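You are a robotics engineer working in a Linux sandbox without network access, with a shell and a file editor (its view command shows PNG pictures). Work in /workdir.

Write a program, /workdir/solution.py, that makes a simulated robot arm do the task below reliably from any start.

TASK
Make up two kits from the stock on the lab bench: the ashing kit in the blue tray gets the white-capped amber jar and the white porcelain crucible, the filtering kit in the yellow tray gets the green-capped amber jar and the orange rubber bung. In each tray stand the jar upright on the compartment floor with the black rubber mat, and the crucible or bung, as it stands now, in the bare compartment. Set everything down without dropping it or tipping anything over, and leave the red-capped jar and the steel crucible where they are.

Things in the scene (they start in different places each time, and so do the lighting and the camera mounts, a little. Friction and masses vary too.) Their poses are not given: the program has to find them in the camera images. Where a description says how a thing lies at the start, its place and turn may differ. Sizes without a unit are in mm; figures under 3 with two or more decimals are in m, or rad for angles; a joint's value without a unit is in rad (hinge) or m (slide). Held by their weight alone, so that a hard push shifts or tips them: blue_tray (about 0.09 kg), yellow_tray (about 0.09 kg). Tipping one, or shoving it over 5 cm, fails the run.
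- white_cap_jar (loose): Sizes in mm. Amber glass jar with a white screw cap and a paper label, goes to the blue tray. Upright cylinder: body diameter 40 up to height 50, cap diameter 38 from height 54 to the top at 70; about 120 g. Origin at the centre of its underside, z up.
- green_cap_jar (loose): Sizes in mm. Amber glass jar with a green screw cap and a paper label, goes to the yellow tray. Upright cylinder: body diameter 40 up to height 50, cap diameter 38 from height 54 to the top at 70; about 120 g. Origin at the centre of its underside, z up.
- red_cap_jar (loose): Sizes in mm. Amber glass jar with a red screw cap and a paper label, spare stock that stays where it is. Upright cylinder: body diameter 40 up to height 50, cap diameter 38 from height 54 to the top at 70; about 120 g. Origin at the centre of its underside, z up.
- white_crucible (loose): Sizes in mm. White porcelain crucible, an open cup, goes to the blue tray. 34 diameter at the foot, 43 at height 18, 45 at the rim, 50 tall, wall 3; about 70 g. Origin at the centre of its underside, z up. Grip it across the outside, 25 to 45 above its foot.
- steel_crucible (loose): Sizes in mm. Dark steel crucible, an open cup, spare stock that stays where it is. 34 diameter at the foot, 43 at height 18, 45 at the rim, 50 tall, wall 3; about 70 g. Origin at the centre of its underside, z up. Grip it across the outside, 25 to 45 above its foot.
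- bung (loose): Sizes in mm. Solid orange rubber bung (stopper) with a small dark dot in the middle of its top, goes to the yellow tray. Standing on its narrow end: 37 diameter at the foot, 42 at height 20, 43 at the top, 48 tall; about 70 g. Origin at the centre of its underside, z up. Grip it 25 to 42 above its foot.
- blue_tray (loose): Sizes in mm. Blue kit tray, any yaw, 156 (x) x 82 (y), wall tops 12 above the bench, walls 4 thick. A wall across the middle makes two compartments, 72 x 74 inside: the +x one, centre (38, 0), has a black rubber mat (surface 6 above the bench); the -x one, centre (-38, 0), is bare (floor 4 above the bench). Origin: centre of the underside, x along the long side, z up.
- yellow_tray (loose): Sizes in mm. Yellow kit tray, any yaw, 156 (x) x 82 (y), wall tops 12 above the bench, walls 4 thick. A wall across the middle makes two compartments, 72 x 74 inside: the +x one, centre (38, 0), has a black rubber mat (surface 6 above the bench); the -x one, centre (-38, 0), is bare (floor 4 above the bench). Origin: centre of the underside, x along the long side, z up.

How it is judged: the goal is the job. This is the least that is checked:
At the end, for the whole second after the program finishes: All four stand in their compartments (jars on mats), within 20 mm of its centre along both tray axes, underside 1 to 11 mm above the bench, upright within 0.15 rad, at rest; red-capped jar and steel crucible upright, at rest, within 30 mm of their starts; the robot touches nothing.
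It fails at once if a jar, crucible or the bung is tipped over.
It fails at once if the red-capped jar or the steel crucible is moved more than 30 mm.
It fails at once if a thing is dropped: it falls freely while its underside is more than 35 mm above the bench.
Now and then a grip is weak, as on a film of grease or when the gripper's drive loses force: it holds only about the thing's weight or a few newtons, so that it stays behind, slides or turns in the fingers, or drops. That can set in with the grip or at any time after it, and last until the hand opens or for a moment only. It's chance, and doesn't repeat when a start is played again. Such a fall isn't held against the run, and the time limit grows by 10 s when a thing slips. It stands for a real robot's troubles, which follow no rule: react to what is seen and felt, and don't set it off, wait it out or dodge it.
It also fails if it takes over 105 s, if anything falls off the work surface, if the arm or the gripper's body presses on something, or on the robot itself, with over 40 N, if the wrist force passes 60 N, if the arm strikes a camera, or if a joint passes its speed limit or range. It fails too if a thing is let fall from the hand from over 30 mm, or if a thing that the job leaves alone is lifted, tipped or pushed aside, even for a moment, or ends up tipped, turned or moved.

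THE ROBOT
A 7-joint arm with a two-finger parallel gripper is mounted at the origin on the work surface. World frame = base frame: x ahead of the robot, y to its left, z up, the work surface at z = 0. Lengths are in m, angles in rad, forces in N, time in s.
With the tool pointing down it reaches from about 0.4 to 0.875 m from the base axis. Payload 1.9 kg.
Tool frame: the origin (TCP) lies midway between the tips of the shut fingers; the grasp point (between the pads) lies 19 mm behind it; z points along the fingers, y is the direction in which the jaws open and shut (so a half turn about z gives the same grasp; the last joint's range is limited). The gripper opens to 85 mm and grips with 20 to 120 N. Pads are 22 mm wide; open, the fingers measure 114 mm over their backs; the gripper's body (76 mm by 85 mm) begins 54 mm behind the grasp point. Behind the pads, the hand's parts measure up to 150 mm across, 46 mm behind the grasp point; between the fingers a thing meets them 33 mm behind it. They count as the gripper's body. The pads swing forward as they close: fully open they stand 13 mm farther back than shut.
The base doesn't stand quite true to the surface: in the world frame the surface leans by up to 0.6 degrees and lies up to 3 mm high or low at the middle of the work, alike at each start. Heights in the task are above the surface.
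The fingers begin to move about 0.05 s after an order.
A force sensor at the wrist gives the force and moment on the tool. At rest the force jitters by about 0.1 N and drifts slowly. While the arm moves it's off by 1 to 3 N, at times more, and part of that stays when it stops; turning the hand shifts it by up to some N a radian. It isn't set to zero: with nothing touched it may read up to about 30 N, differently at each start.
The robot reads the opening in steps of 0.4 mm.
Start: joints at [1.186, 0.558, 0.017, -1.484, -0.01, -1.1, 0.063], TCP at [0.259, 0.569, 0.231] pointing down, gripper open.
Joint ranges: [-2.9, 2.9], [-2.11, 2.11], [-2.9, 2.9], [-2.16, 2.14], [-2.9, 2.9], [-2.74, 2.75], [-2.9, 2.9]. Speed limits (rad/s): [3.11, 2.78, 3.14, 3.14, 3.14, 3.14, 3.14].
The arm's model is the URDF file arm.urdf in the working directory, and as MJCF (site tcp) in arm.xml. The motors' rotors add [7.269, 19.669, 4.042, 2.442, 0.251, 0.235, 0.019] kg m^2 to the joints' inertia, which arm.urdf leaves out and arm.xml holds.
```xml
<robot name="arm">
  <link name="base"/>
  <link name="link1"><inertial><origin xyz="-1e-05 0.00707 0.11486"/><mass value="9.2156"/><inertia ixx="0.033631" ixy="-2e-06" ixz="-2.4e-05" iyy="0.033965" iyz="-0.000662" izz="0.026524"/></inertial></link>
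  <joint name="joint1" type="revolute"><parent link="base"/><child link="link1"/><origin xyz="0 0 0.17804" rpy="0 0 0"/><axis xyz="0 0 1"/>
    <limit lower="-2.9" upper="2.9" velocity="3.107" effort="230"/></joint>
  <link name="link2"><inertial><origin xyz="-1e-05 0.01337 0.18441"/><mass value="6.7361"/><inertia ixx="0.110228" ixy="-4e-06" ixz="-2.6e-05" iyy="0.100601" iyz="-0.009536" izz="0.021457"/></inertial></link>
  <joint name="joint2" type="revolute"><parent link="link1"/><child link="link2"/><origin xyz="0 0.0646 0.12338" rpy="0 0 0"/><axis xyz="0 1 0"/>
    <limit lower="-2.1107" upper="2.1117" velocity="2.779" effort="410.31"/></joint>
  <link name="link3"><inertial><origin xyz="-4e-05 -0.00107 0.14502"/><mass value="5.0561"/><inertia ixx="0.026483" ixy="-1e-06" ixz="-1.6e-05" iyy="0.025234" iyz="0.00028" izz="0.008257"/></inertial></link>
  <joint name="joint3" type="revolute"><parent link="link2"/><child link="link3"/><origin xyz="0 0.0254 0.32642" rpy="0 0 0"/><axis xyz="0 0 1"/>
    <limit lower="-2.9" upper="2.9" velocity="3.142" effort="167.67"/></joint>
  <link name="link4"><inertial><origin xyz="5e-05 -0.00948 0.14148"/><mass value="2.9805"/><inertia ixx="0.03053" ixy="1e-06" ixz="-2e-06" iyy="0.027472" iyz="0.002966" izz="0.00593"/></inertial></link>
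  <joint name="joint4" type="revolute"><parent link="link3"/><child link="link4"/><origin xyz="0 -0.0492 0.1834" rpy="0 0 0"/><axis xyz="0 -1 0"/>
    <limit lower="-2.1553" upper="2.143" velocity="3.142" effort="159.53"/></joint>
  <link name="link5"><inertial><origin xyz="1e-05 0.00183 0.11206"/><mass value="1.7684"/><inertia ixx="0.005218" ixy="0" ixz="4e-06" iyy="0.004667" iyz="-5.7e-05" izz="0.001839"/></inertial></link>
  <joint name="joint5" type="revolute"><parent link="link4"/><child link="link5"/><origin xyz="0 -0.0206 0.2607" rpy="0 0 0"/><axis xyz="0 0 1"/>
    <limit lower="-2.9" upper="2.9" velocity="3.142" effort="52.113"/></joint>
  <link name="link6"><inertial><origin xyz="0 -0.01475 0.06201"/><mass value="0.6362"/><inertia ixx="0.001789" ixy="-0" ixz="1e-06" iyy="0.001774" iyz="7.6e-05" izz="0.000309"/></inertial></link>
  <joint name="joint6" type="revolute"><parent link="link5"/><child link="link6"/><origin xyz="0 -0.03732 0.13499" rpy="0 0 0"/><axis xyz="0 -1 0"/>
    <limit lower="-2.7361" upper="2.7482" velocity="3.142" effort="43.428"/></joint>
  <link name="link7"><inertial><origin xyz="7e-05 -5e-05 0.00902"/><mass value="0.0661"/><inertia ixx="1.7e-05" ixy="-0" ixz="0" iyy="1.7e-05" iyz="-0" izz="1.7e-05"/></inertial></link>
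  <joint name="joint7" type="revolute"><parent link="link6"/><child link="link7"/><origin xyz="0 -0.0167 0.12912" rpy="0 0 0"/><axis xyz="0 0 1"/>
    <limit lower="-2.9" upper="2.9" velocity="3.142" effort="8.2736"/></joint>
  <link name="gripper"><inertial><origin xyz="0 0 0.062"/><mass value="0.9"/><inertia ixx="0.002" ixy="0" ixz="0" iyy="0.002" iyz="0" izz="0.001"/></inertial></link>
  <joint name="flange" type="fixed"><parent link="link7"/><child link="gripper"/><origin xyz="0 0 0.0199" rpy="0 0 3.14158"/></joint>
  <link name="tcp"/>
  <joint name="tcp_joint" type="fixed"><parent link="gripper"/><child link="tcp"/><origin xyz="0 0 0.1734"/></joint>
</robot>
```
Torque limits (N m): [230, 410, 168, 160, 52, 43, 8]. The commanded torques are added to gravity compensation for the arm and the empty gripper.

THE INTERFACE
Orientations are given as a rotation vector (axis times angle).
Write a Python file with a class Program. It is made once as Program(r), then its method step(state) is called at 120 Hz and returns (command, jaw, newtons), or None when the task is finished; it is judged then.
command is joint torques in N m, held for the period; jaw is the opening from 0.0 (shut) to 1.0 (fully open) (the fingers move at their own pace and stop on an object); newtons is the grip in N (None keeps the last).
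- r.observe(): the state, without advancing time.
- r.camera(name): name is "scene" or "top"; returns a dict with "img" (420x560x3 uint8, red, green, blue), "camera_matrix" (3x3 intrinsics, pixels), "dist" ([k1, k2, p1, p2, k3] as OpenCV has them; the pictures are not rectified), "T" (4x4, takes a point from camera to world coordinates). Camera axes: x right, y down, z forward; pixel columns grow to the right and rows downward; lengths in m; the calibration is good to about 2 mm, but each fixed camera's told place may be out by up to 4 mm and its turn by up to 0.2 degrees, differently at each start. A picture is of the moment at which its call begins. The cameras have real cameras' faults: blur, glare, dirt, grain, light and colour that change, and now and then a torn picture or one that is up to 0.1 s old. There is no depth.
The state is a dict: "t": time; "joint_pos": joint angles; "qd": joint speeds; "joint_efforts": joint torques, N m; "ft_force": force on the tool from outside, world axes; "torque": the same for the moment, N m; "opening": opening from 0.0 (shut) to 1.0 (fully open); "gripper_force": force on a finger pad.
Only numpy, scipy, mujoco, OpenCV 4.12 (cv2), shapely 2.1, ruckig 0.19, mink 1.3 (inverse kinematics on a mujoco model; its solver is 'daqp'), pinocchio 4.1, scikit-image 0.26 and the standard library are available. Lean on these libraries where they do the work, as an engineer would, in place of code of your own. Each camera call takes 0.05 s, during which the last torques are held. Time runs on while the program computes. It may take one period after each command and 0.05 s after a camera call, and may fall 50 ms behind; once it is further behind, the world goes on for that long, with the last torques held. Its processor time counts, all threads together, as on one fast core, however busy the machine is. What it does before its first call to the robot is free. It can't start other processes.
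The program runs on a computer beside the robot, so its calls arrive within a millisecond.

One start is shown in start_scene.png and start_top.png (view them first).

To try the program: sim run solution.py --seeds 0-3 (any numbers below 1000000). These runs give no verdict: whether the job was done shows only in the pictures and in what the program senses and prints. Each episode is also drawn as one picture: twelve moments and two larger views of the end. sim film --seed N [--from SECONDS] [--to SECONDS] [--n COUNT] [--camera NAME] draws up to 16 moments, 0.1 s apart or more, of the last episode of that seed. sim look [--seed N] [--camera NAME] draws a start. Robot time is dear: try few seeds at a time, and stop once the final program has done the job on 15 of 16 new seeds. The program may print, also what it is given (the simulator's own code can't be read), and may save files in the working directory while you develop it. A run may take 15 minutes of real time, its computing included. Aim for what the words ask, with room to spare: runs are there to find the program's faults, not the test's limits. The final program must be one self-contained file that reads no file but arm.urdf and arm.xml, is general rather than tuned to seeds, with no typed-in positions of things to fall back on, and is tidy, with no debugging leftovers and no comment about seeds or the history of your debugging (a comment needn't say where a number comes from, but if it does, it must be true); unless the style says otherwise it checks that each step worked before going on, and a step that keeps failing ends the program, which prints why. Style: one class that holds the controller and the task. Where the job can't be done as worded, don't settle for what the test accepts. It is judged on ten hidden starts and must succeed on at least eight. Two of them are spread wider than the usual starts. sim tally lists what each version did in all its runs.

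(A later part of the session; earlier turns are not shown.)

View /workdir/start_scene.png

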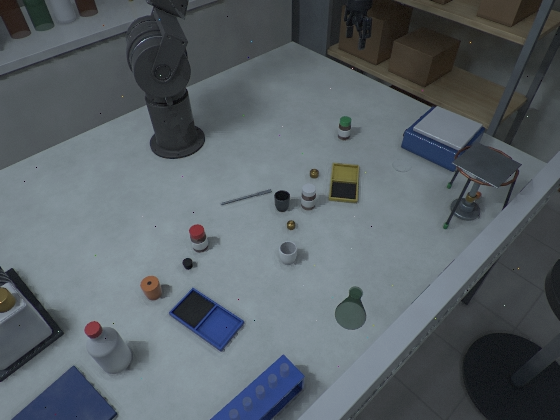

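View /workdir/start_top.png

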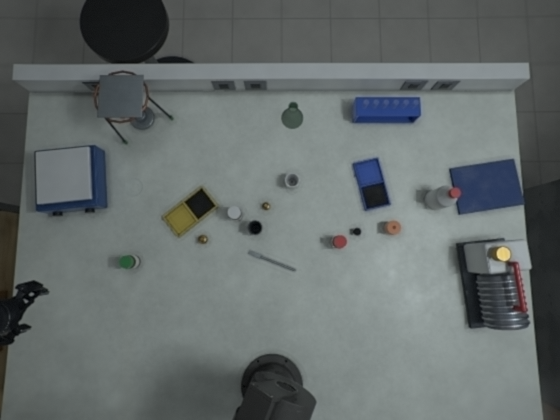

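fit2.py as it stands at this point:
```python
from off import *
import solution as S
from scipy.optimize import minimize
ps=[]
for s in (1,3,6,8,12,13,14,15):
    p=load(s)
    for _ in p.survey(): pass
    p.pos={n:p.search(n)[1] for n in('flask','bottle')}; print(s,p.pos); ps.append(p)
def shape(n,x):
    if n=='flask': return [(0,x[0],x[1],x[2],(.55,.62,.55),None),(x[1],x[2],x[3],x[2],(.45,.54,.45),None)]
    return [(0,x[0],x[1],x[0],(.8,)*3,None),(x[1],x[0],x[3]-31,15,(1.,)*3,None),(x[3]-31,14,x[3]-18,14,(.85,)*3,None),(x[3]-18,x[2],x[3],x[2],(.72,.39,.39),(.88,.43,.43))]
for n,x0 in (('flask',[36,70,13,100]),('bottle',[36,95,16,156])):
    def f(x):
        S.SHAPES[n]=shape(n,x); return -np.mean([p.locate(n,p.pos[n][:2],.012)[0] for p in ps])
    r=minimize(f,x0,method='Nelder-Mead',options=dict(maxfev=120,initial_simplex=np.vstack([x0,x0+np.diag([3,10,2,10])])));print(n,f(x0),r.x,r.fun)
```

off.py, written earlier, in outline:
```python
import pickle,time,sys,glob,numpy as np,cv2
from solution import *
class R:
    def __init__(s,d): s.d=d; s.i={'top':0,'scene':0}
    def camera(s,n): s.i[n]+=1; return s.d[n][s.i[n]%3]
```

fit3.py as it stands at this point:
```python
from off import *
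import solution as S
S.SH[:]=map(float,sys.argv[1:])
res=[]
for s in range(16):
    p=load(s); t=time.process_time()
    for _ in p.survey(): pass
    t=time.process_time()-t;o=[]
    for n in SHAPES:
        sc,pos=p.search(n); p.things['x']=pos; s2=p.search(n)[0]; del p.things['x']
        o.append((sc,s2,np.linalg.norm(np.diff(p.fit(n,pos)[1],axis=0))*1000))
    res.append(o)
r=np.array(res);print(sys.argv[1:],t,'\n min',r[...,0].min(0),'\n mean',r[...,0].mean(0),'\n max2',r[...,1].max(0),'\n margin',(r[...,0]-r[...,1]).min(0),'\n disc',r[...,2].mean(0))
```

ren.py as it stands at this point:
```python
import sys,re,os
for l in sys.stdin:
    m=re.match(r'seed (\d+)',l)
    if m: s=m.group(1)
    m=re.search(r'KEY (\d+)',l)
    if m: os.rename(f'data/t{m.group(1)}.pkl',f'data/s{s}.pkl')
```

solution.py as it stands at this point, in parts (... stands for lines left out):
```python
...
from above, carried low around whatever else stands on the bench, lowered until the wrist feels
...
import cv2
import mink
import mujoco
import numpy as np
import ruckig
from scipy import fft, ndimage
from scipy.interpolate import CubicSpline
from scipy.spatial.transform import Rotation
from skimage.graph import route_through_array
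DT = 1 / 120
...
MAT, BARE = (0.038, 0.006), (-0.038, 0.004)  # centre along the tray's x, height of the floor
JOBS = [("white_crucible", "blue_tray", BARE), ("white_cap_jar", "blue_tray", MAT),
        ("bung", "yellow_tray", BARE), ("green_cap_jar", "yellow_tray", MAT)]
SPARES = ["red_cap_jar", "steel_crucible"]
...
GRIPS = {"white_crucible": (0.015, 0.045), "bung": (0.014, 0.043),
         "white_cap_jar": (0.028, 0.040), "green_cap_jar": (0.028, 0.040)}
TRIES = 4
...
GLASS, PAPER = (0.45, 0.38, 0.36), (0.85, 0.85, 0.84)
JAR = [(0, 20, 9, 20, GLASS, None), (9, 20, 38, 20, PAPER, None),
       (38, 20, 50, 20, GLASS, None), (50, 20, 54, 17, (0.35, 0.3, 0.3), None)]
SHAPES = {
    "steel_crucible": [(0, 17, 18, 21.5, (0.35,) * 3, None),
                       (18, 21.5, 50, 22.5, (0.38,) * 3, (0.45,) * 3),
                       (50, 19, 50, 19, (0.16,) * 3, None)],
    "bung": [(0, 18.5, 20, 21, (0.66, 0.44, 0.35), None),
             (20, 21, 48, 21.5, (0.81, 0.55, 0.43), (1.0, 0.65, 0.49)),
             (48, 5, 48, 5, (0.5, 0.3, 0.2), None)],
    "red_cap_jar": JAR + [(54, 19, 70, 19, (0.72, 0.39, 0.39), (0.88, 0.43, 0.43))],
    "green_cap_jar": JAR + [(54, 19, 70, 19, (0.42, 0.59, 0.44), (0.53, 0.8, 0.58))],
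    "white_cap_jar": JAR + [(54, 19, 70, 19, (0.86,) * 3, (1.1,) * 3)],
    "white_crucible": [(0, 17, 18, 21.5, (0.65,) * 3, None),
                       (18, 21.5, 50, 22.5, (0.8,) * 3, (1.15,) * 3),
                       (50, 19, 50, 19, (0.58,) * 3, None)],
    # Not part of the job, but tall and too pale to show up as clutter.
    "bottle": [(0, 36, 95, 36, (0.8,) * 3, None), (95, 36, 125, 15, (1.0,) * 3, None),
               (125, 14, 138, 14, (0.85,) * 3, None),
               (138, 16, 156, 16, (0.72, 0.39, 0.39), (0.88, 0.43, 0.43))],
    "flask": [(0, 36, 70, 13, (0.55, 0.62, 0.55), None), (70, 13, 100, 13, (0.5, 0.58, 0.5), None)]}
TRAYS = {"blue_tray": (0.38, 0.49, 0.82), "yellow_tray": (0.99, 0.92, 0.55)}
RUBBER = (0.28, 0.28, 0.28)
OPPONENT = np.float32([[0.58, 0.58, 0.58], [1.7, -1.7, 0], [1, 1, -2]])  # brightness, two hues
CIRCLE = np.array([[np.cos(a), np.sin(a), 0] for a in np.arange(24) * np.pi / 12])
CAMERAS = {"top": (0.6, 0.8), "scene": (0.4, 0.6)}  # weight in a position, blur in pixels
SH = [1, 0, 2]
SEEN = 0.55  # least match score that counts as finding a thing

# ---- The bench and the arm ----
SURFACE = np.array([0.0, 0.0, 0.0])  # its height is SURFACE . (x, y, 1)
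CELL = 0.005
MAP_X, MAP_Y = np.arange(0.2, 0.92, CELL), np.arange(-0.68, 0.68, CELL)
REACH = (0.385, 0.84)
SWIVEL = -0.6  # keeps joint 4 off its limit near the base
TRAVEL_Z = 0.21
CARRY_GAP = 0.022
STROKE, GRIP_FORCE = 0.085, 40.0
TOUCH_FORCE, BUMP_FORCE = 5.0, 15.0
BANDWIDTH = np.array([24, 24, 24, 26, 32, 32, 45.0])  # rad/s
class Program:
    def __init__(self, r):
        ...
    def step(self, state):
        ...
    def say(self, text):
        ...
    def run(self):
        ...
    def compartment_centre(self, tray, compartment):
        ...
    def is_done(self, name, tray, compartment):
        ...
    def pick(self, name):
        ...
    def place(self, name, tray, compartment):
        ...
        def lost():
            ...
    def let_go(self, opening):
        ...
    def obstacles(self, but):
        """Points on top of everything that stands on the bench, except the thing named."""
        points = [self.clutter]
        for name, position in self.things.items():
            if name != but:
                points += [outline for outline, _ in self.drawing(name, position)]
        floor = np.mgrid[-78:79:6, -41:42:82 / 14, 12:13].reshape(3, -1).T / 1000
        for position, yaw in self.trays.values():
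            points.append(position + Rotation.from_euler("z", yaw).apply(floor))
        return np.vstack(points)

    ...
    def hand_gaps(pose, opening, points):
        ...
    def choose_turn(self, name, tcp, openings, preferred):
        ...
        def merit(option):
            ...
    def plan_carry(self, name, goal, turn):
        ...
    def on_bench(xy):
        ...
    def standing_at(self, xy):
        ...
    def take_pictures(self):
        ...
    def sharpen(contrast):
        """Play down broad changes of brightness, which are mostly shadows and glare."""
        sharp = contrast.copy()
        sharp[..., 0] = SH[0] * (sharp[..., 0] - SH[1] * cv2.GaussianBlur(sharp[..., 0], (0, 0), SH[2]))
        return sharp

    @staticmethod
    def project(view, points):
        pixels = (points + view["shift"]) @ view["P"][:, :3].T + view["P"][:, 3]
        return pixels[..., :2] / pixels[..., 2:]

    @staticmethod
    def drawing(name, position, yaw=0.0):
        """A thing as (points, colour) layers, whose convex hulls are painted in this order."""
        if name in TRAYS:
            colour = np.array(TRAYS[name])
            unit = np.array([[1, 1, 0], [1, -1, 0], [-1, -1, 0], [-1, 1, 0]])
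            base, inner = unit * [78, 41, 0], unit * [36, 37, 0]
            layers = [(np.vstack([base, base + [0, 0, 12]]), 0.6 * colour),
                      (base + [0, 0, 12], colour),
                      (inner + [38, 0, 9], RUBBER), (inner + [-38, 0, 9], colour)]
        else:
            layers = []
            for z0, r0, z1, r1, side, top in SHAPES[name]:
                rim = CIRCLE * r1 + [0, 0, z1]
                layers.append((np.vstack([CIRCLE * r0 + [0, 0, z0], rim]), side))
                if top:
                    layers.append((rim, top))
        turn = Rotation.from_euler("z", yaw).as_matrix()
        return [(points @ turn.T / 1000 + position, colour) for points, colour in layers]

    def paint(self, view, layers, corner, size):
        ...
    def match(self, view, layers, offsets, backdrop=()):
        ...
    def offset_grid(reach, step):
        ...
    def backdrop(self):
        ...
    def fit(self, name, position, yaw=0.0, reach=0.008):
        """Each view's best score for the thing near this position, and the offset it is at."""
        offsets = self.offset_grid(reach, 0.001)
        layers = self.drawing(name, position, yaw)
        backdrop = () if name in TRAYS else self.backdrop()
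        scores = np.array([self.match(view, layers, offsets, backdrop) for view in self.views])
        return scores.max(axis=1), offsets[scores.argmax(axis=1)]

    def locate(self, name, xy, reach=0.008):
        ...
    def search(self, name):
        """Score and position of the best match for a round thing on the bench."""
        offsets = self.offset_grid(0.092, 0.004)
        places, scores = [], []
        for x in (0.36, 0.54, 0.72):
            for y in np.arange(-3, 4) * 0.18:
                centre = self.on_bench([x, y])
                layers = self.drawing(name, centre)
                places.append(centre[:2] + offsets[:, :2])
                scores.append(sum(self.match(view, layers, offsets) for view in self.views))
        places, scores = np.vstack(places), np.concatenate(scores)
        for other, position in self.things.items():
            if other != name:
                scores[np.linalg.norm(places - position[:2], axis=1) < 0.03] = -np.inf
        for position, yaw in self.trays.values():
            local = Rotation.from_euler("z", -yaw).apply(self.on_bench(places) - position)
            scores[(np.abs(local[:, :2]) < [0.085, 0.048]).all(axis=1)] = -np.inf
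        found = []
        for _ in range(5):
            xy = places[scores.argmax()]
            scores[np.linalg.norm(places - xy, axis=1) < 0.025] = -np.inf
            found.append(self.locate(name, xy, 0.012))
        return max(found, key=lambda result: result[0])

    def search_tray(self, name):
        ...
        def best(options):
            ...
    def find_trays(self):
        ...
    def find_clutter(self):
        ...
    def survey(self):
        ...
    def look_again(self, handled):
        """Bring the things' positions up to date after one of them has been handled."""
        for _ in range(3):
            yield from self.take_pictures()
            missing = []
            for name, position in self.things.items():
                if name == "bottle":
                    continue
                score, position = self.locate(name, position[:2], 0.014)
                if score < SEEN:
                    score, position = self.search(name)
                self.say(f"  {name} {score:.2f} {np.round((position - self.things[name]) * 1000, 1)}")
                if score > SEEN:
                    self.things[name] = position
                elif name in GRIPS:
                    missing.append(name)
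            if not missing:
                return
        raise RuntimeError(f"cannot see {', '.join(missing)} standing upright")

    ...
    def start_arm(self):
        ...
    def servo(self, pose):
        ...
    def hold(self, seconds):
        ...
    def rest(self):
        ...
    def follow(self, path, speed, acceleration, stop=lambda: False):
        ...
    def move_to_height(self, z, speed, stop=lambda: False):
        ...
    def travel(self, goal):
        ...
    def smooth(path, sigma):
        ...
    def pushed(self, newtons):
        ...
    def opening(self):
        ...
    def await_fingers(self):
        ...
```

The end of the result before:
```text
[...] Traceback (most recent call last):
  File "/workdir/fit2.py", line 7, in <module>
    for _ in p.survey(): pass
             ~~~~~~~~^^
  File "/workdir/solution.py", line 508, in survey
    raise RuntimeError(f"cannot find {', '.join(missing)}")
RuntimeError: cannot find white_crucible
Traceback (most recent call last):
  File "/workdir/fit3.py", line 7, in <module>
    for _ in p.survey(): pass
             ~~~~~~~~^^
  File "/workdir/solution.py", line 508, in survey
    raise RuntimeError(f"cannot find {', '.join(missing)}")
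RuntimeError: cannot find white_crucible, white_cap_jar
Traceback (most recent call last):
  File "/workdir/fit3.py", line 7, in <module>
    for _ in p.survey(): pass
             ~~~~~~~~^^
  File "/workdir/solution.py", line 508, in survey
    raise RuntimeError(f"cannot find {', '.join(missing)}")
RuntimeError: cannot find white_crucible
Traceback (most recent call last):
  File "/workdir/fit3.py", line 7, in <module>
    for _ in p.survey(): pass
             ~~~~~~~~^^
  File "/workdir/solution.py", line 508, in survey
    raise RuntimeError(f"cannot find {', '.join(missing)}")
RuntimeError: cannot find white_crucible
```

```bash
cd /workdir; sed -i 's/^SH = .*/SH = [1.6, 0.6, 2.5]/' solution.py; OMP_NUM_THREADS=1 python fit2.py | tail -2 &
cat > cru.py <<'E'
from off import *
import solution as S
rows=[]
for s in range(16):
    p=load(s)
    for _ in p.survey(): pass
    n='white_crucible'; pos=p.things[n]; print(s,pos,*p.fit(n,pos,reach=.012)[0].round(2),p.fit(n,pos,reach=.012)[1][:,:2].ravel()*1000)
    row=[]
    for v in p.views:
        c=p.project(v,pos+[0,0,.03]); cor=np.round(c)-18
        a=cv2.getRectSubPix(v['contrast'],(37,37),cor+18)[...,0]/1.74+1
        b=p.paint(v,p.drawing(n,pos),cor,(37,37))[0][...,0]
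        row+=[a,b]
    rows.append(cv2.resize(np.hstack(row),None,fx=5,fy=5,interpolation=cv2.INTER_CUBIC))
cv2.imwrite('z.png',np.uint8(np.clip(np.hstack([np.vstack(rows[:8]),np.vstack(rows[8:])])*170,0,255)))
E
OMP_NUM_THREADS=1 python cru.py; wait
```

View /workdir/z.png

```text
flask -0.8561557292915647 [36.276 71.346 13.486 99.873] -0.8611352056242292
bottle -0.6577754202377513 [  0.001  50.078  13.28  150.02 ] -0.8552020469538213
0 [ 0.674 -0.107  0.   ] 0.66 0.68 [-1.  1.  1. -3.]
1 [0.553 0.077 0.   ] 0.68 0.87 [-1.  0.  0.  0.]
2 [0.504 0.07  0.   ] 0.85 0.8 [ 0.  1.  1. -1.]
3 [ 0.381 -0.447  0.   ] 0.63 0.52 [0. 0. 1. 0.]
4 [0.535 0.208 0.   ] 0.68 0.77 [-2.  0.  2.  0.]
5 [ 0.532 -0.083  0.   ] 0.8 0.84 [-1.  2.  1. -3.]
6 [ 0.465 -0.324  0.   ] 0.74 0.85 [-2.  1.  2. -1.]
7 [0.581 0.011 0.   ] 0.85 0.69 [ 0.  0.  1. -1.]
8 [ 0.404 -0.189  0.   ] 0.86 0.82 [-1. -1.  2.  1.]
9 [ 0.538 -0.01   0.   ] 0.73 0.79 [-1.  2.  1. -3.]
10 [ 0.497 -0.172  0.   ] 0.59 0.83 [0. 1. 1. 0.]
11 [ 0.482 -0.226  0.   ] 0.79 0.86 [-2.  0.  2.  1.]
12 [0.411 0.207 0.   ] 0.72 0.39 [ 0.  1.  1. -3.]
13 [ 0.667 -0.018  0.   ] 0.8 0.84 [-1.  2.  0. -1.]
14 [0.508 0.098 0.   ] 0.82 0.71 [0. 0. 0. 0.]
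15 [ 0.388 -0.398  0.   ] 0.79 0.65 [0. 0. 0. 0.]
```

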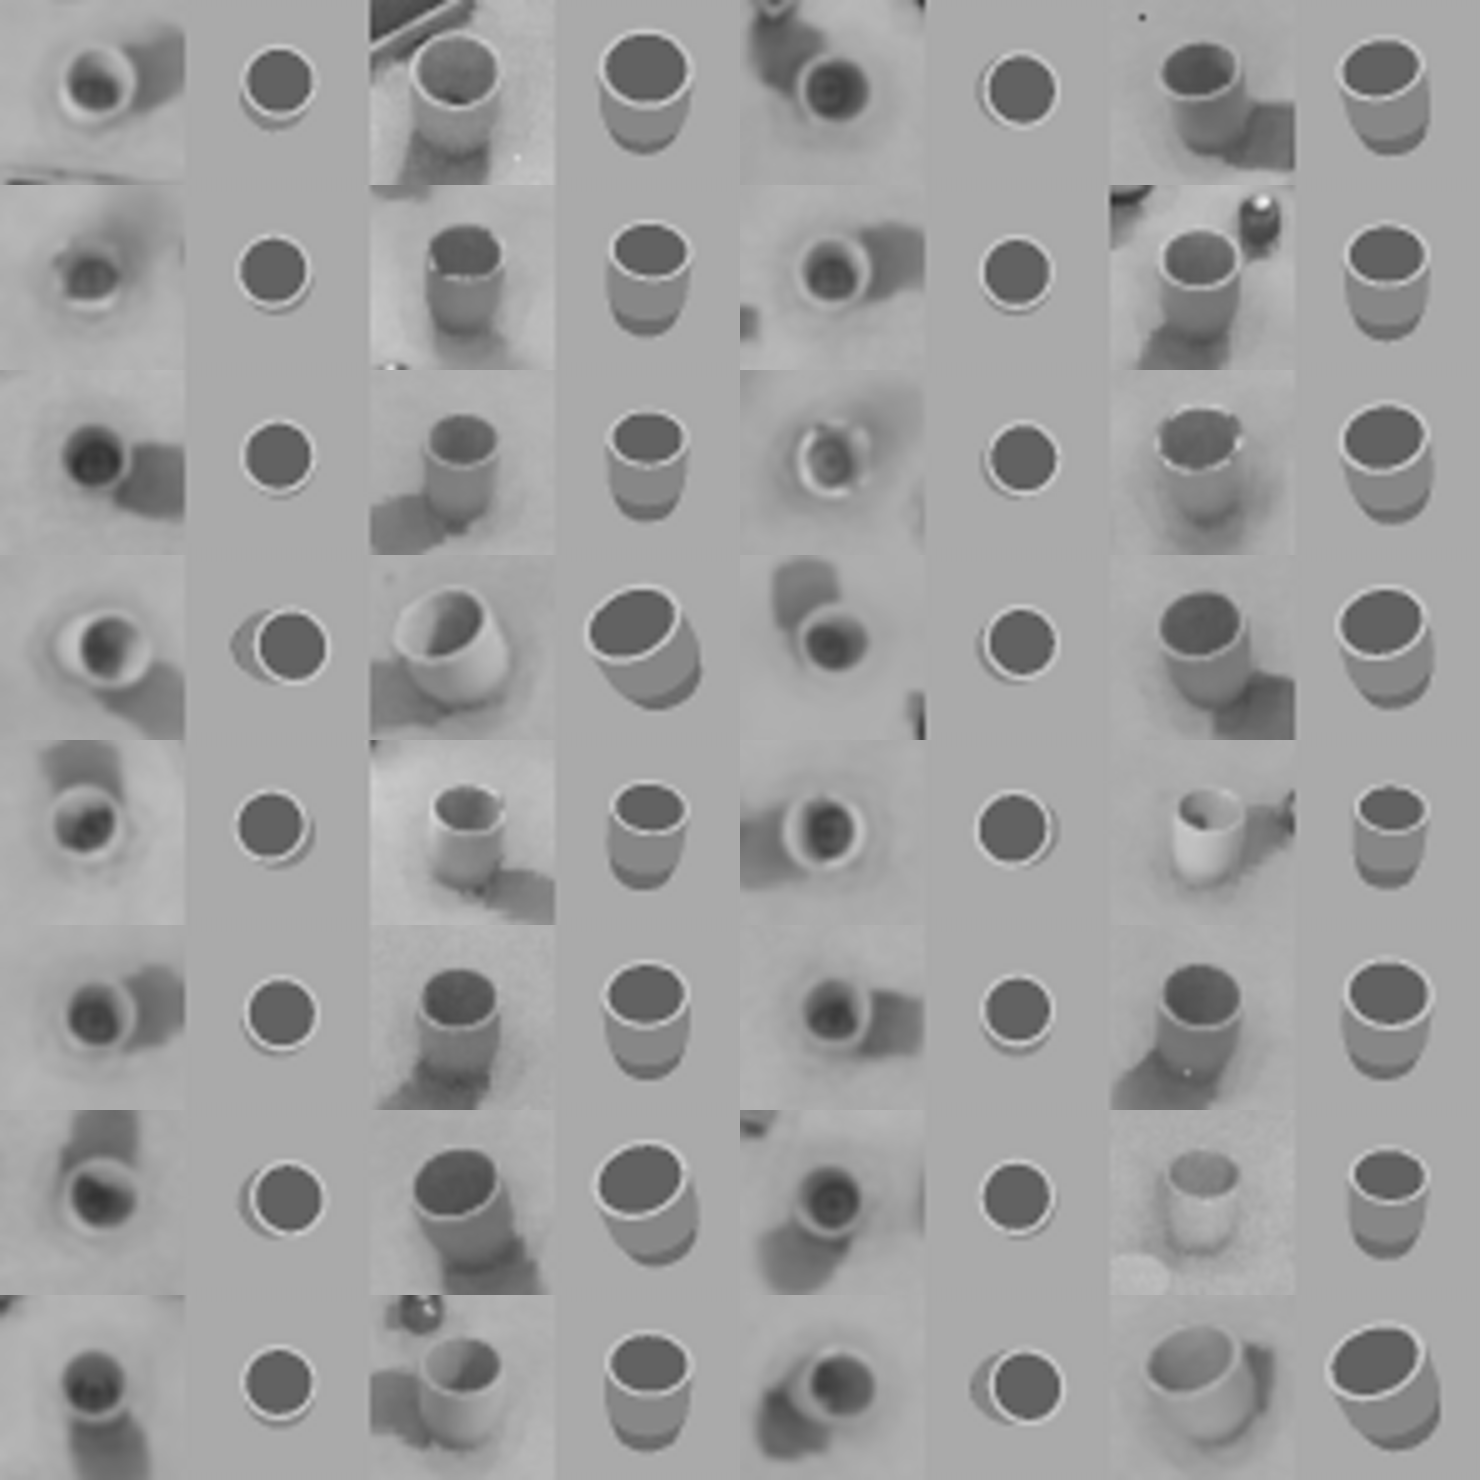

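```bash
cd /workdir; python - <<'E'
s=open('solution.py').read()
def rep(a,b):
    global s
    assert s.count(a)==1,a
    s=s.replace(a,b)
a=s.index('    "white_crucible": [(0'); b=s.index('TRAYS = {')
s=s[:a]+'''    "white_crucible": [(0, 17, 18, 21.5, (0.68,) * 3, None),
                       (18, 21.5, 50, 22.5, (0.78,) * 3, (1.08,) * 3),
                       (50, 19, 50, 19, (0.62,) * 3, None), (45, 12, 45, 12, (0.48,) * 3, None)],
    # No part of the job, but tall and too pale to show up as clutter.
    "flask": [(0, 36, 71, 13.5, (0.55, 0.62, 0.55), None),
              (71, 13.5, 100, 13.5, (0.45, 0.54, 0.45), None)],
    "bottle": [(0, 37, 50, 37, None, None), (50, 37, 100, 37, None, None),
               (100, 37, 132, 14, None, None),
               (132, 14, 150, 14, (0.72, 0.39, 0.39), (0.88, 0.43, 0.43))]}
SIDE_LIGHT = (1.0, 1.35)  # a thing's sides in shade and in direct light
'''+s[b:]
rep("def drawing(name, position, yaw=0.0):","def drawing(name, position, yaw=0.0, light=1.0):")
rep("""                layers.append((np.vstack([CIRCLE * r0 + [0, 0, z0], rim]), side))
""","""                if side:
                    layers.append((np.vstack([CIRCLE * r0 + [0, 0, z0], rim]),
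                                   np.multiply(side, light)))
""")
rep("""                points += [outline for outline, _ in self.drawing(name, position)]
""","""                for z0, r0, z1, r1, *_ in SHAPES[name]:
                    points += [position + (CIRCLE * r + [0, 0, z]) / 1000 for z, r in
                               ((z0, r0), ((z0 + z1) / 2, (r0 + r1) / 2), (z1, r1))]
""")
a=s.index('        layers = self.drawing(name, position, yaw)\n'); b=s.index('        return scores.max(axis=1)')
s=s[:a]+'''        backdrop, lights = ((), [1.0]) if name in TRAYS else (self.backdrop(), SIDE_LIGHT)
        drawings = [self.drawing(name, position, yaw, light) for light in lights]
        scores = np.max([[self.match(view, layers, offsets, backdrop) for view in self.views]
                         for layers in drawings], axis=0)
'''+s[b:]
rep("for _ in range(5):\n            xy","for _ in range(8):\n            xy")
rep('if name == "bottle":','if name in ("bottle", "flask"):')
rep("SEEN = 0.55","SEEN = 0.5")
open('solution.py','w').write(s)
E
sed -i 's/ res.append(o)/ res.append(o); print(s,np.round(o[5],2),p.search("white_crucible")[1]) if o[5][0]-o[5][1]<.2 else 0/' fit3.py
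for a in "1.3 .4 2.5" "1.6 .6 2.5" "1.8 .75 2.5" "2 .75 1.8"; do OMP_NUM_THREADS=1 python fit3.py $a > "o_$a" 2>&1 & done; wait; cat o_*; rm o_*
```

```text
['1.3', '.4', '2.5'] 4.334993752000003 
 min [0.864 0.929 0.876 0.666 0.767 0.708 0.455 0.754] 
 mean [0.922 0.951 0.928 0.854 0.838 0.795 0.87  0.882] 
 max2 [0.521 0.807 0.66  0.549 0.589 0.598 0.493 0.696] 
 margin [0.401 0.137 0.239 0.211 0.214 0.207 0.083 0.176] 
 disc [2.695 2.189 1.913 1.535 1.967 3.685 4.064 2.646]
['1.6', '.6', '2.5'] 4.541434655999993 
 min [0.862 0.927 0.879 0.667 0.791 0.702 0.365 0.745] 
 mean [0.914 0.948 0.926 0.853 0.84  0.788 0.852 0.879] 
 max2 [0.486 0.799 0.648 0.5   0.532 0.538 0.409 0.682] 
 margin [0.42  0.145 0.244 0.25  0.265 0.234 0.041 0.184] 
 disc [2.501 2.153 1.709 1.762 1.92  3.238 3.906 3.078]
['1.8', '.75', '2.5'] 4.233068119999999 
 min [0.851 0.929 0.884 0.669 0.789 0.688 0.275 0.742] 
 mean [0.902 0.947 0.926 0.855 0.84  0.777 0.813 0.88 ] 
 max2 [0.457 0.795 0.643 0.41  0.503 0.495 0.381 0.681] 
 margin [ 0.44   0.15   0.256  0.289  0.286  0.256 -0.035  0.186] 
 disc [2.574 1.933 1.623 1.786 1.786 3.191 5.173 3.072]
['2', '.75', '1.8'] 4.888257781999997 
 min [0.837 0.933 0.879 0.67  0.779 0.663 0.351 0.751] 
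 mean [0.892 0.949 0.925 0.852 0.833 0.756 0.834 0.883] 
 max2 [0.444 0.799 0.652 0.468 0.446 0.482 0.395 0.666] 
 margin [0.436 0.147 0.241 0.295 0.333 0.253 0.04  0.207] 
 disc [2.467 1.801 1.644 1.932 1.862 2.906 3.987 3.128]
```

```bash
cd /workdir; mkdir -p logs; python - <<'E'
s=open('solution.py').read()
s=s.replace("SH = [1.6, 0.6, 2.5]\n","").replace("SH[0] * (sharp[..., 0] - SH[1] * cv2.GaussianBlur(sharp[..., 0], (0, 0), SH[2]))","1.6 * sharp[..., 0] - cv2.GaussianBlur(sharp[..., 0], (0, 0), 2.5)")
open('solution.py','w').write(s)
E
cat > logtail.py <<'E'

import pickle
Base=Program
class Program(Base):
    def __init__(s,r):
        s.log=[];s.shots=[];s.key=None
        class W:
            def camera(_,n):
                c=r.camera(n); s.shots.append((s.state['t'],n,c)); return c
        super().__init__(W())
    def step(s,st):
        if s.key is None: s.key=int(abs(st['ft_force'][0])*1e7); print('KEY',s.key)
        qref=s.q
        out=super().step(st)
        if out is None: pickle.dump(dict(log=np.array(s.log),shots=s.shots),open(f'logs/t{s.key}.pkl','wb'))
        else: s.log.append(np.r_[st['t'],st['joint_pos'],s.q if qref is None else qref,s.pose,st['ft_force'],st['opening'],st['gripper_force'],s.jaw,out[0],s.bias,st['qd'],st['torque']])
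        return out
E
cat > probetail.py <<'E'
    def run(s):
        s.start_arm()
        yield from s.survey()
        pts=s.obstacles(None); s.jaw=0.
        for c in ([.4,.35],[.68,.25],[.55,0],[.68,-.3],[.38,-.3]):
            o=s.offset_grid(.06,.01)[:,:2]+c
            xy=o[np.argmax([np.linalg.norm(pts[:,:2]-q,axis=1).min() for q in o])]
            yield from s.travel([*xy,.03,0,SWIVEL]); yield from s.hold(.2)
            yield from s.move_to_height(-.012,.015,s.pushed(4))
            s.data.qpos[:]=s.state['joint_pos']; mujoco.mj_kinematics(s.model,s.data)
            s.say(f'{s.data.site_xpos[0]} {s.pose[:3]}')
E
cat > go.sh <<'E'
#!/bin/bash
cat solution.py logtail.py $2 > dev.py
sim run dev.py --seeds $1 | tee last.txt
python - <<'P'
import re,os
for l in open('last.txt'):
    m=re.match(r'seed (\d+)',l)
    if m: s=m.group(1)
    m=re.search(r'KEY (\d+)',l)
    if m and os.path.exists(f'logs/t{m.group(1)}.pkl'): os.rename(f'logs/t{m.group(1)}.pkl',f'logs/s{s}.pkl')
P
E
chmod +x go.sh; time ./go.sh 1 probetail.py
cat > plot.py <<'E'
import pickle,sys,numpy as np,cv2,mujoco
L=pickle.load(open(f'logs/s{sys.argv[1]}.pkl','rb'))['log']
if len(sys.argv)>2: L=L[(L[:,0]>float(sys.argv[2]))&(L[:,0]<float(sys.argv[3]))]
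m=mujoco.MjModel.from_xml_path('arm.xml');d=mujoco.MjData(m)
def fk(q): d.qpos[:]=q;mujoco.mj_kinematics(m,d);return d.site_xpos[0].copy()
P=np.array([fk(q) for q in L[:,1:8]]);Q=np.array([fk(q) for q in L[:,8:15]])
t=L[:,0]
rows=[('pos',P),('tcp err mm',(P-Q)*1000),('q err mrad',(L[:,1:8]-L[:,8:15])*1000),('force',L[:,20:23]-L[0,20:23]),('torque',L[:,47:50]-L[0,47:50]),('opening',np.c_[L[:,23]*85,L[:,25]*1000,L[:,24]]),('bias',L[:,33:40])]
W,H=1800,210;im=np.full((H*len(rows),W,3),255,np.uint8)
C=[(0,0,255),(0,160,0),(255,0,0),(0,160,200),(200,0,200),(160,160,0),(0,0,0)]
X=(t-t[0])/(t[-1]-t[0])*(W-20)+10
for i,(n,Y) in enumerate(rows):
    lo,hi=Y.min(),Y.max()
    for k in range(Y.shape[1]): cv2.polylines(im,[np.int32(np.c_[X,(i+1)*H-8-(Y[:,k]-lo)/(hi-lo+1e-9)*(H-28)])],False,C[k])
    cv2.putText(im,f'{n} [{lo:.3f},{hi:.3f}]',(10,i*H+14),0,.55,(0,0,0));cv2.line(im,(0,i*H),(W,i*H),(150,150,150))
for x in np.linspace(t[0],t[-1],13): cv2.putText(im,f'{x:.1f}',(int(np.interp(x,t,X))-10,H+30),0,.45,(90,90,90))
cv2.imwrite('z.png',im)
E
python plot.py 1
```

View /workdir/z.png

```text
seed 1: ran (22.67 s, 0.92 s of it while the program computed)
  peaks (forces smoothed over 0.04 s; joint_speed as a share of its limit): {'wrist_N': 28.13, 'joint_speed': 0.58}
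  printed:
    KEY 12741034
      5.5 s  [ 0.33945526  0.40892934 -0.00072618] [ 0.34        0.41       -0.00061174]
      9.5 s  [0.71996789 0.30984912 0.00188023] [0.72       0.31       0.00163821]
     13.5 s  [0.49002486 0.0400891  0.00163789] [0.49       0.04       0.00151321]
     17.5 s  [ 0.65038408 -0.32981839  0.00418452] [ 0.65       -0.33        0.00388815]
     21.4 s  [ 0.32009015 -0.35994661  0.00239815] [ 0.32       -0.36        0.00226319]
seed 1 drawn, picture: /workdir/pics/film_17_1.png
1 run

real	1m3.529s
user	0m0.116s
sys	0m0.055s
```

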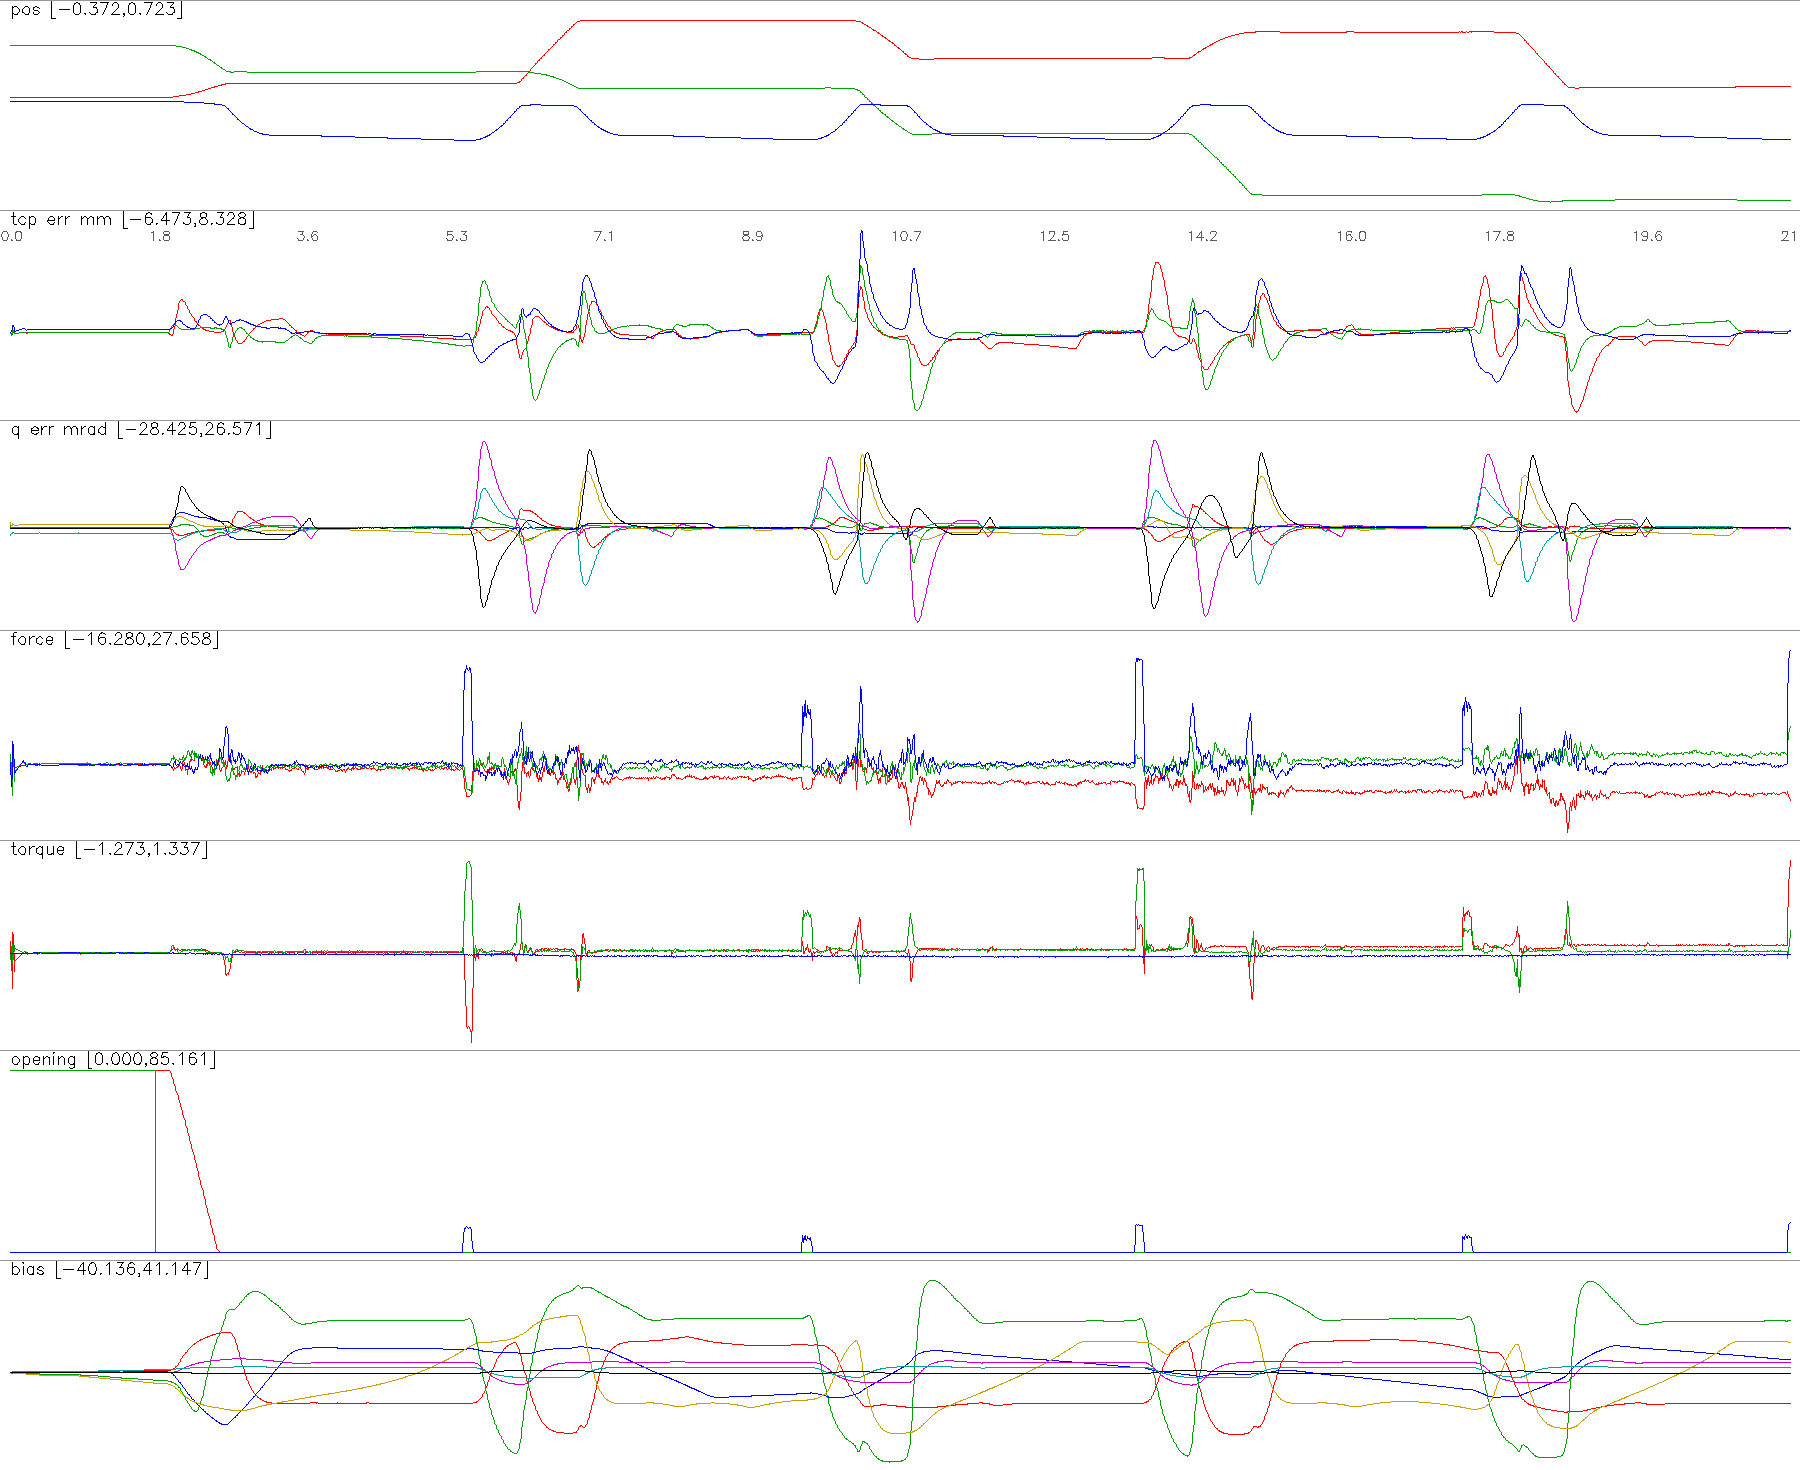

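```bash
cd /workdir; cat > fric.py <<'E'
import pickle,numpy as np,mujoco,sys
from scipy.signal import savgol_filter as sg
np.set_printoptions(precision=3,suppress=True)
m=mujoco.MjModel.from_xml_path('arm.xml');m.opt.gravity[:]=0;d=mujoco.MjData(m)
for s in sys.argv[1:]:
  L=pickle.load(open(f'logs/s{s}.pkl','rb'))['log'];L=L[L[:,0]>2]
  qd=sg(L[:,40:47],9,2,axis=0);qdd=sg(L[:,40:47],9,2,deriv=1,delta=1/120,axis=0);tau=sg(L[:,26:33],9,2,axis=0)
  I=[]
  for a,b,c in zip(L[:,1:8],qd,qdd):
    d.qpos[:]=a;d.qvel[:]=b;d.qacc[:]=c;mujoco.mj_inverse(m,d);I.append(d.qfrc_inverse.copy())
  I=np.array(I);F=tau-I
  for j in range(7):
    k=np.abs(qd[:,j])>.015
    if k.sum()<20: continue
    X=np.c_[np.sign(qd[k,j]),qd[k,j],np.ones(k.sum()),I[k,j]];w=np.linalg.lstsq(X,F[k,j],rcond=None)[0]
    bins=[(.005,.02),(.02,.05),(.05,.15),(.15,.4),(.4,.8),(.8,2)]
    print(s,j+1,w,'%.2f'%np.std(F[k,j]-X@w),np.array([np.median((F[:,j]*np.sign(qd[:,j]))[(abs(qd[:,j])>a)&(abs(qd[:,j])<b)]) for a,b in bins]))
E
python fric.py 1 2>/dev/null; python -c "
import numpy as np
P=np.array([[.3395,.409,-.00073],[.72,.31,.00188],[.49,.04,.00164],[.65,-.33,.00418],[.32,-.36,.0024]])
A=np.c_[P[:,:2],np.ones(5)];w=np.linalg.lstsq(A,P[:,2],rcond=None)[0];print(w,A@w-P[:,2])"
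```

```text
1 1 [14.082 12.411 -0.536  0.107] 4.38 [13.95  14.337 15.132 17.842 15.638 27.939]
1 2 [22.591 20.753  0.582  0.124] 9.45 [23.893 23.012 25.135 29.773 37.022 41.614]
1 3 [11.44   8.457 -1.525  0.061] 2.78 [10.93  11.449 18.155 14.238 16.993 24.384]
1 4 [13.519  9.529 -0.14   0.098] 2.47 [13.773 13.953 14.697 16.293 18.403 25.394]
1 5 [4.205 1.859 0.025 0.142] 0.28 [4.26  4.303 4.358 4.676 5.26  6.029]
1 6 [1.953 0.927 0.024 0.13 ] 0.17 [1.996 2.003 2.089 2.198 2.517 2.758]
1 7 [ 0.554  0.284 -0.007  0.31 ] 0.05 [0.564 0.571 0.587 0.627 0.741 0.806]
[ 0.00577451 -0.00422288 -0.0009775 ] [-1.42119432e-05 -8.94540042e-06  4.30948310e-05 -1.05176613e-05
 -9.41982619e-06]
```

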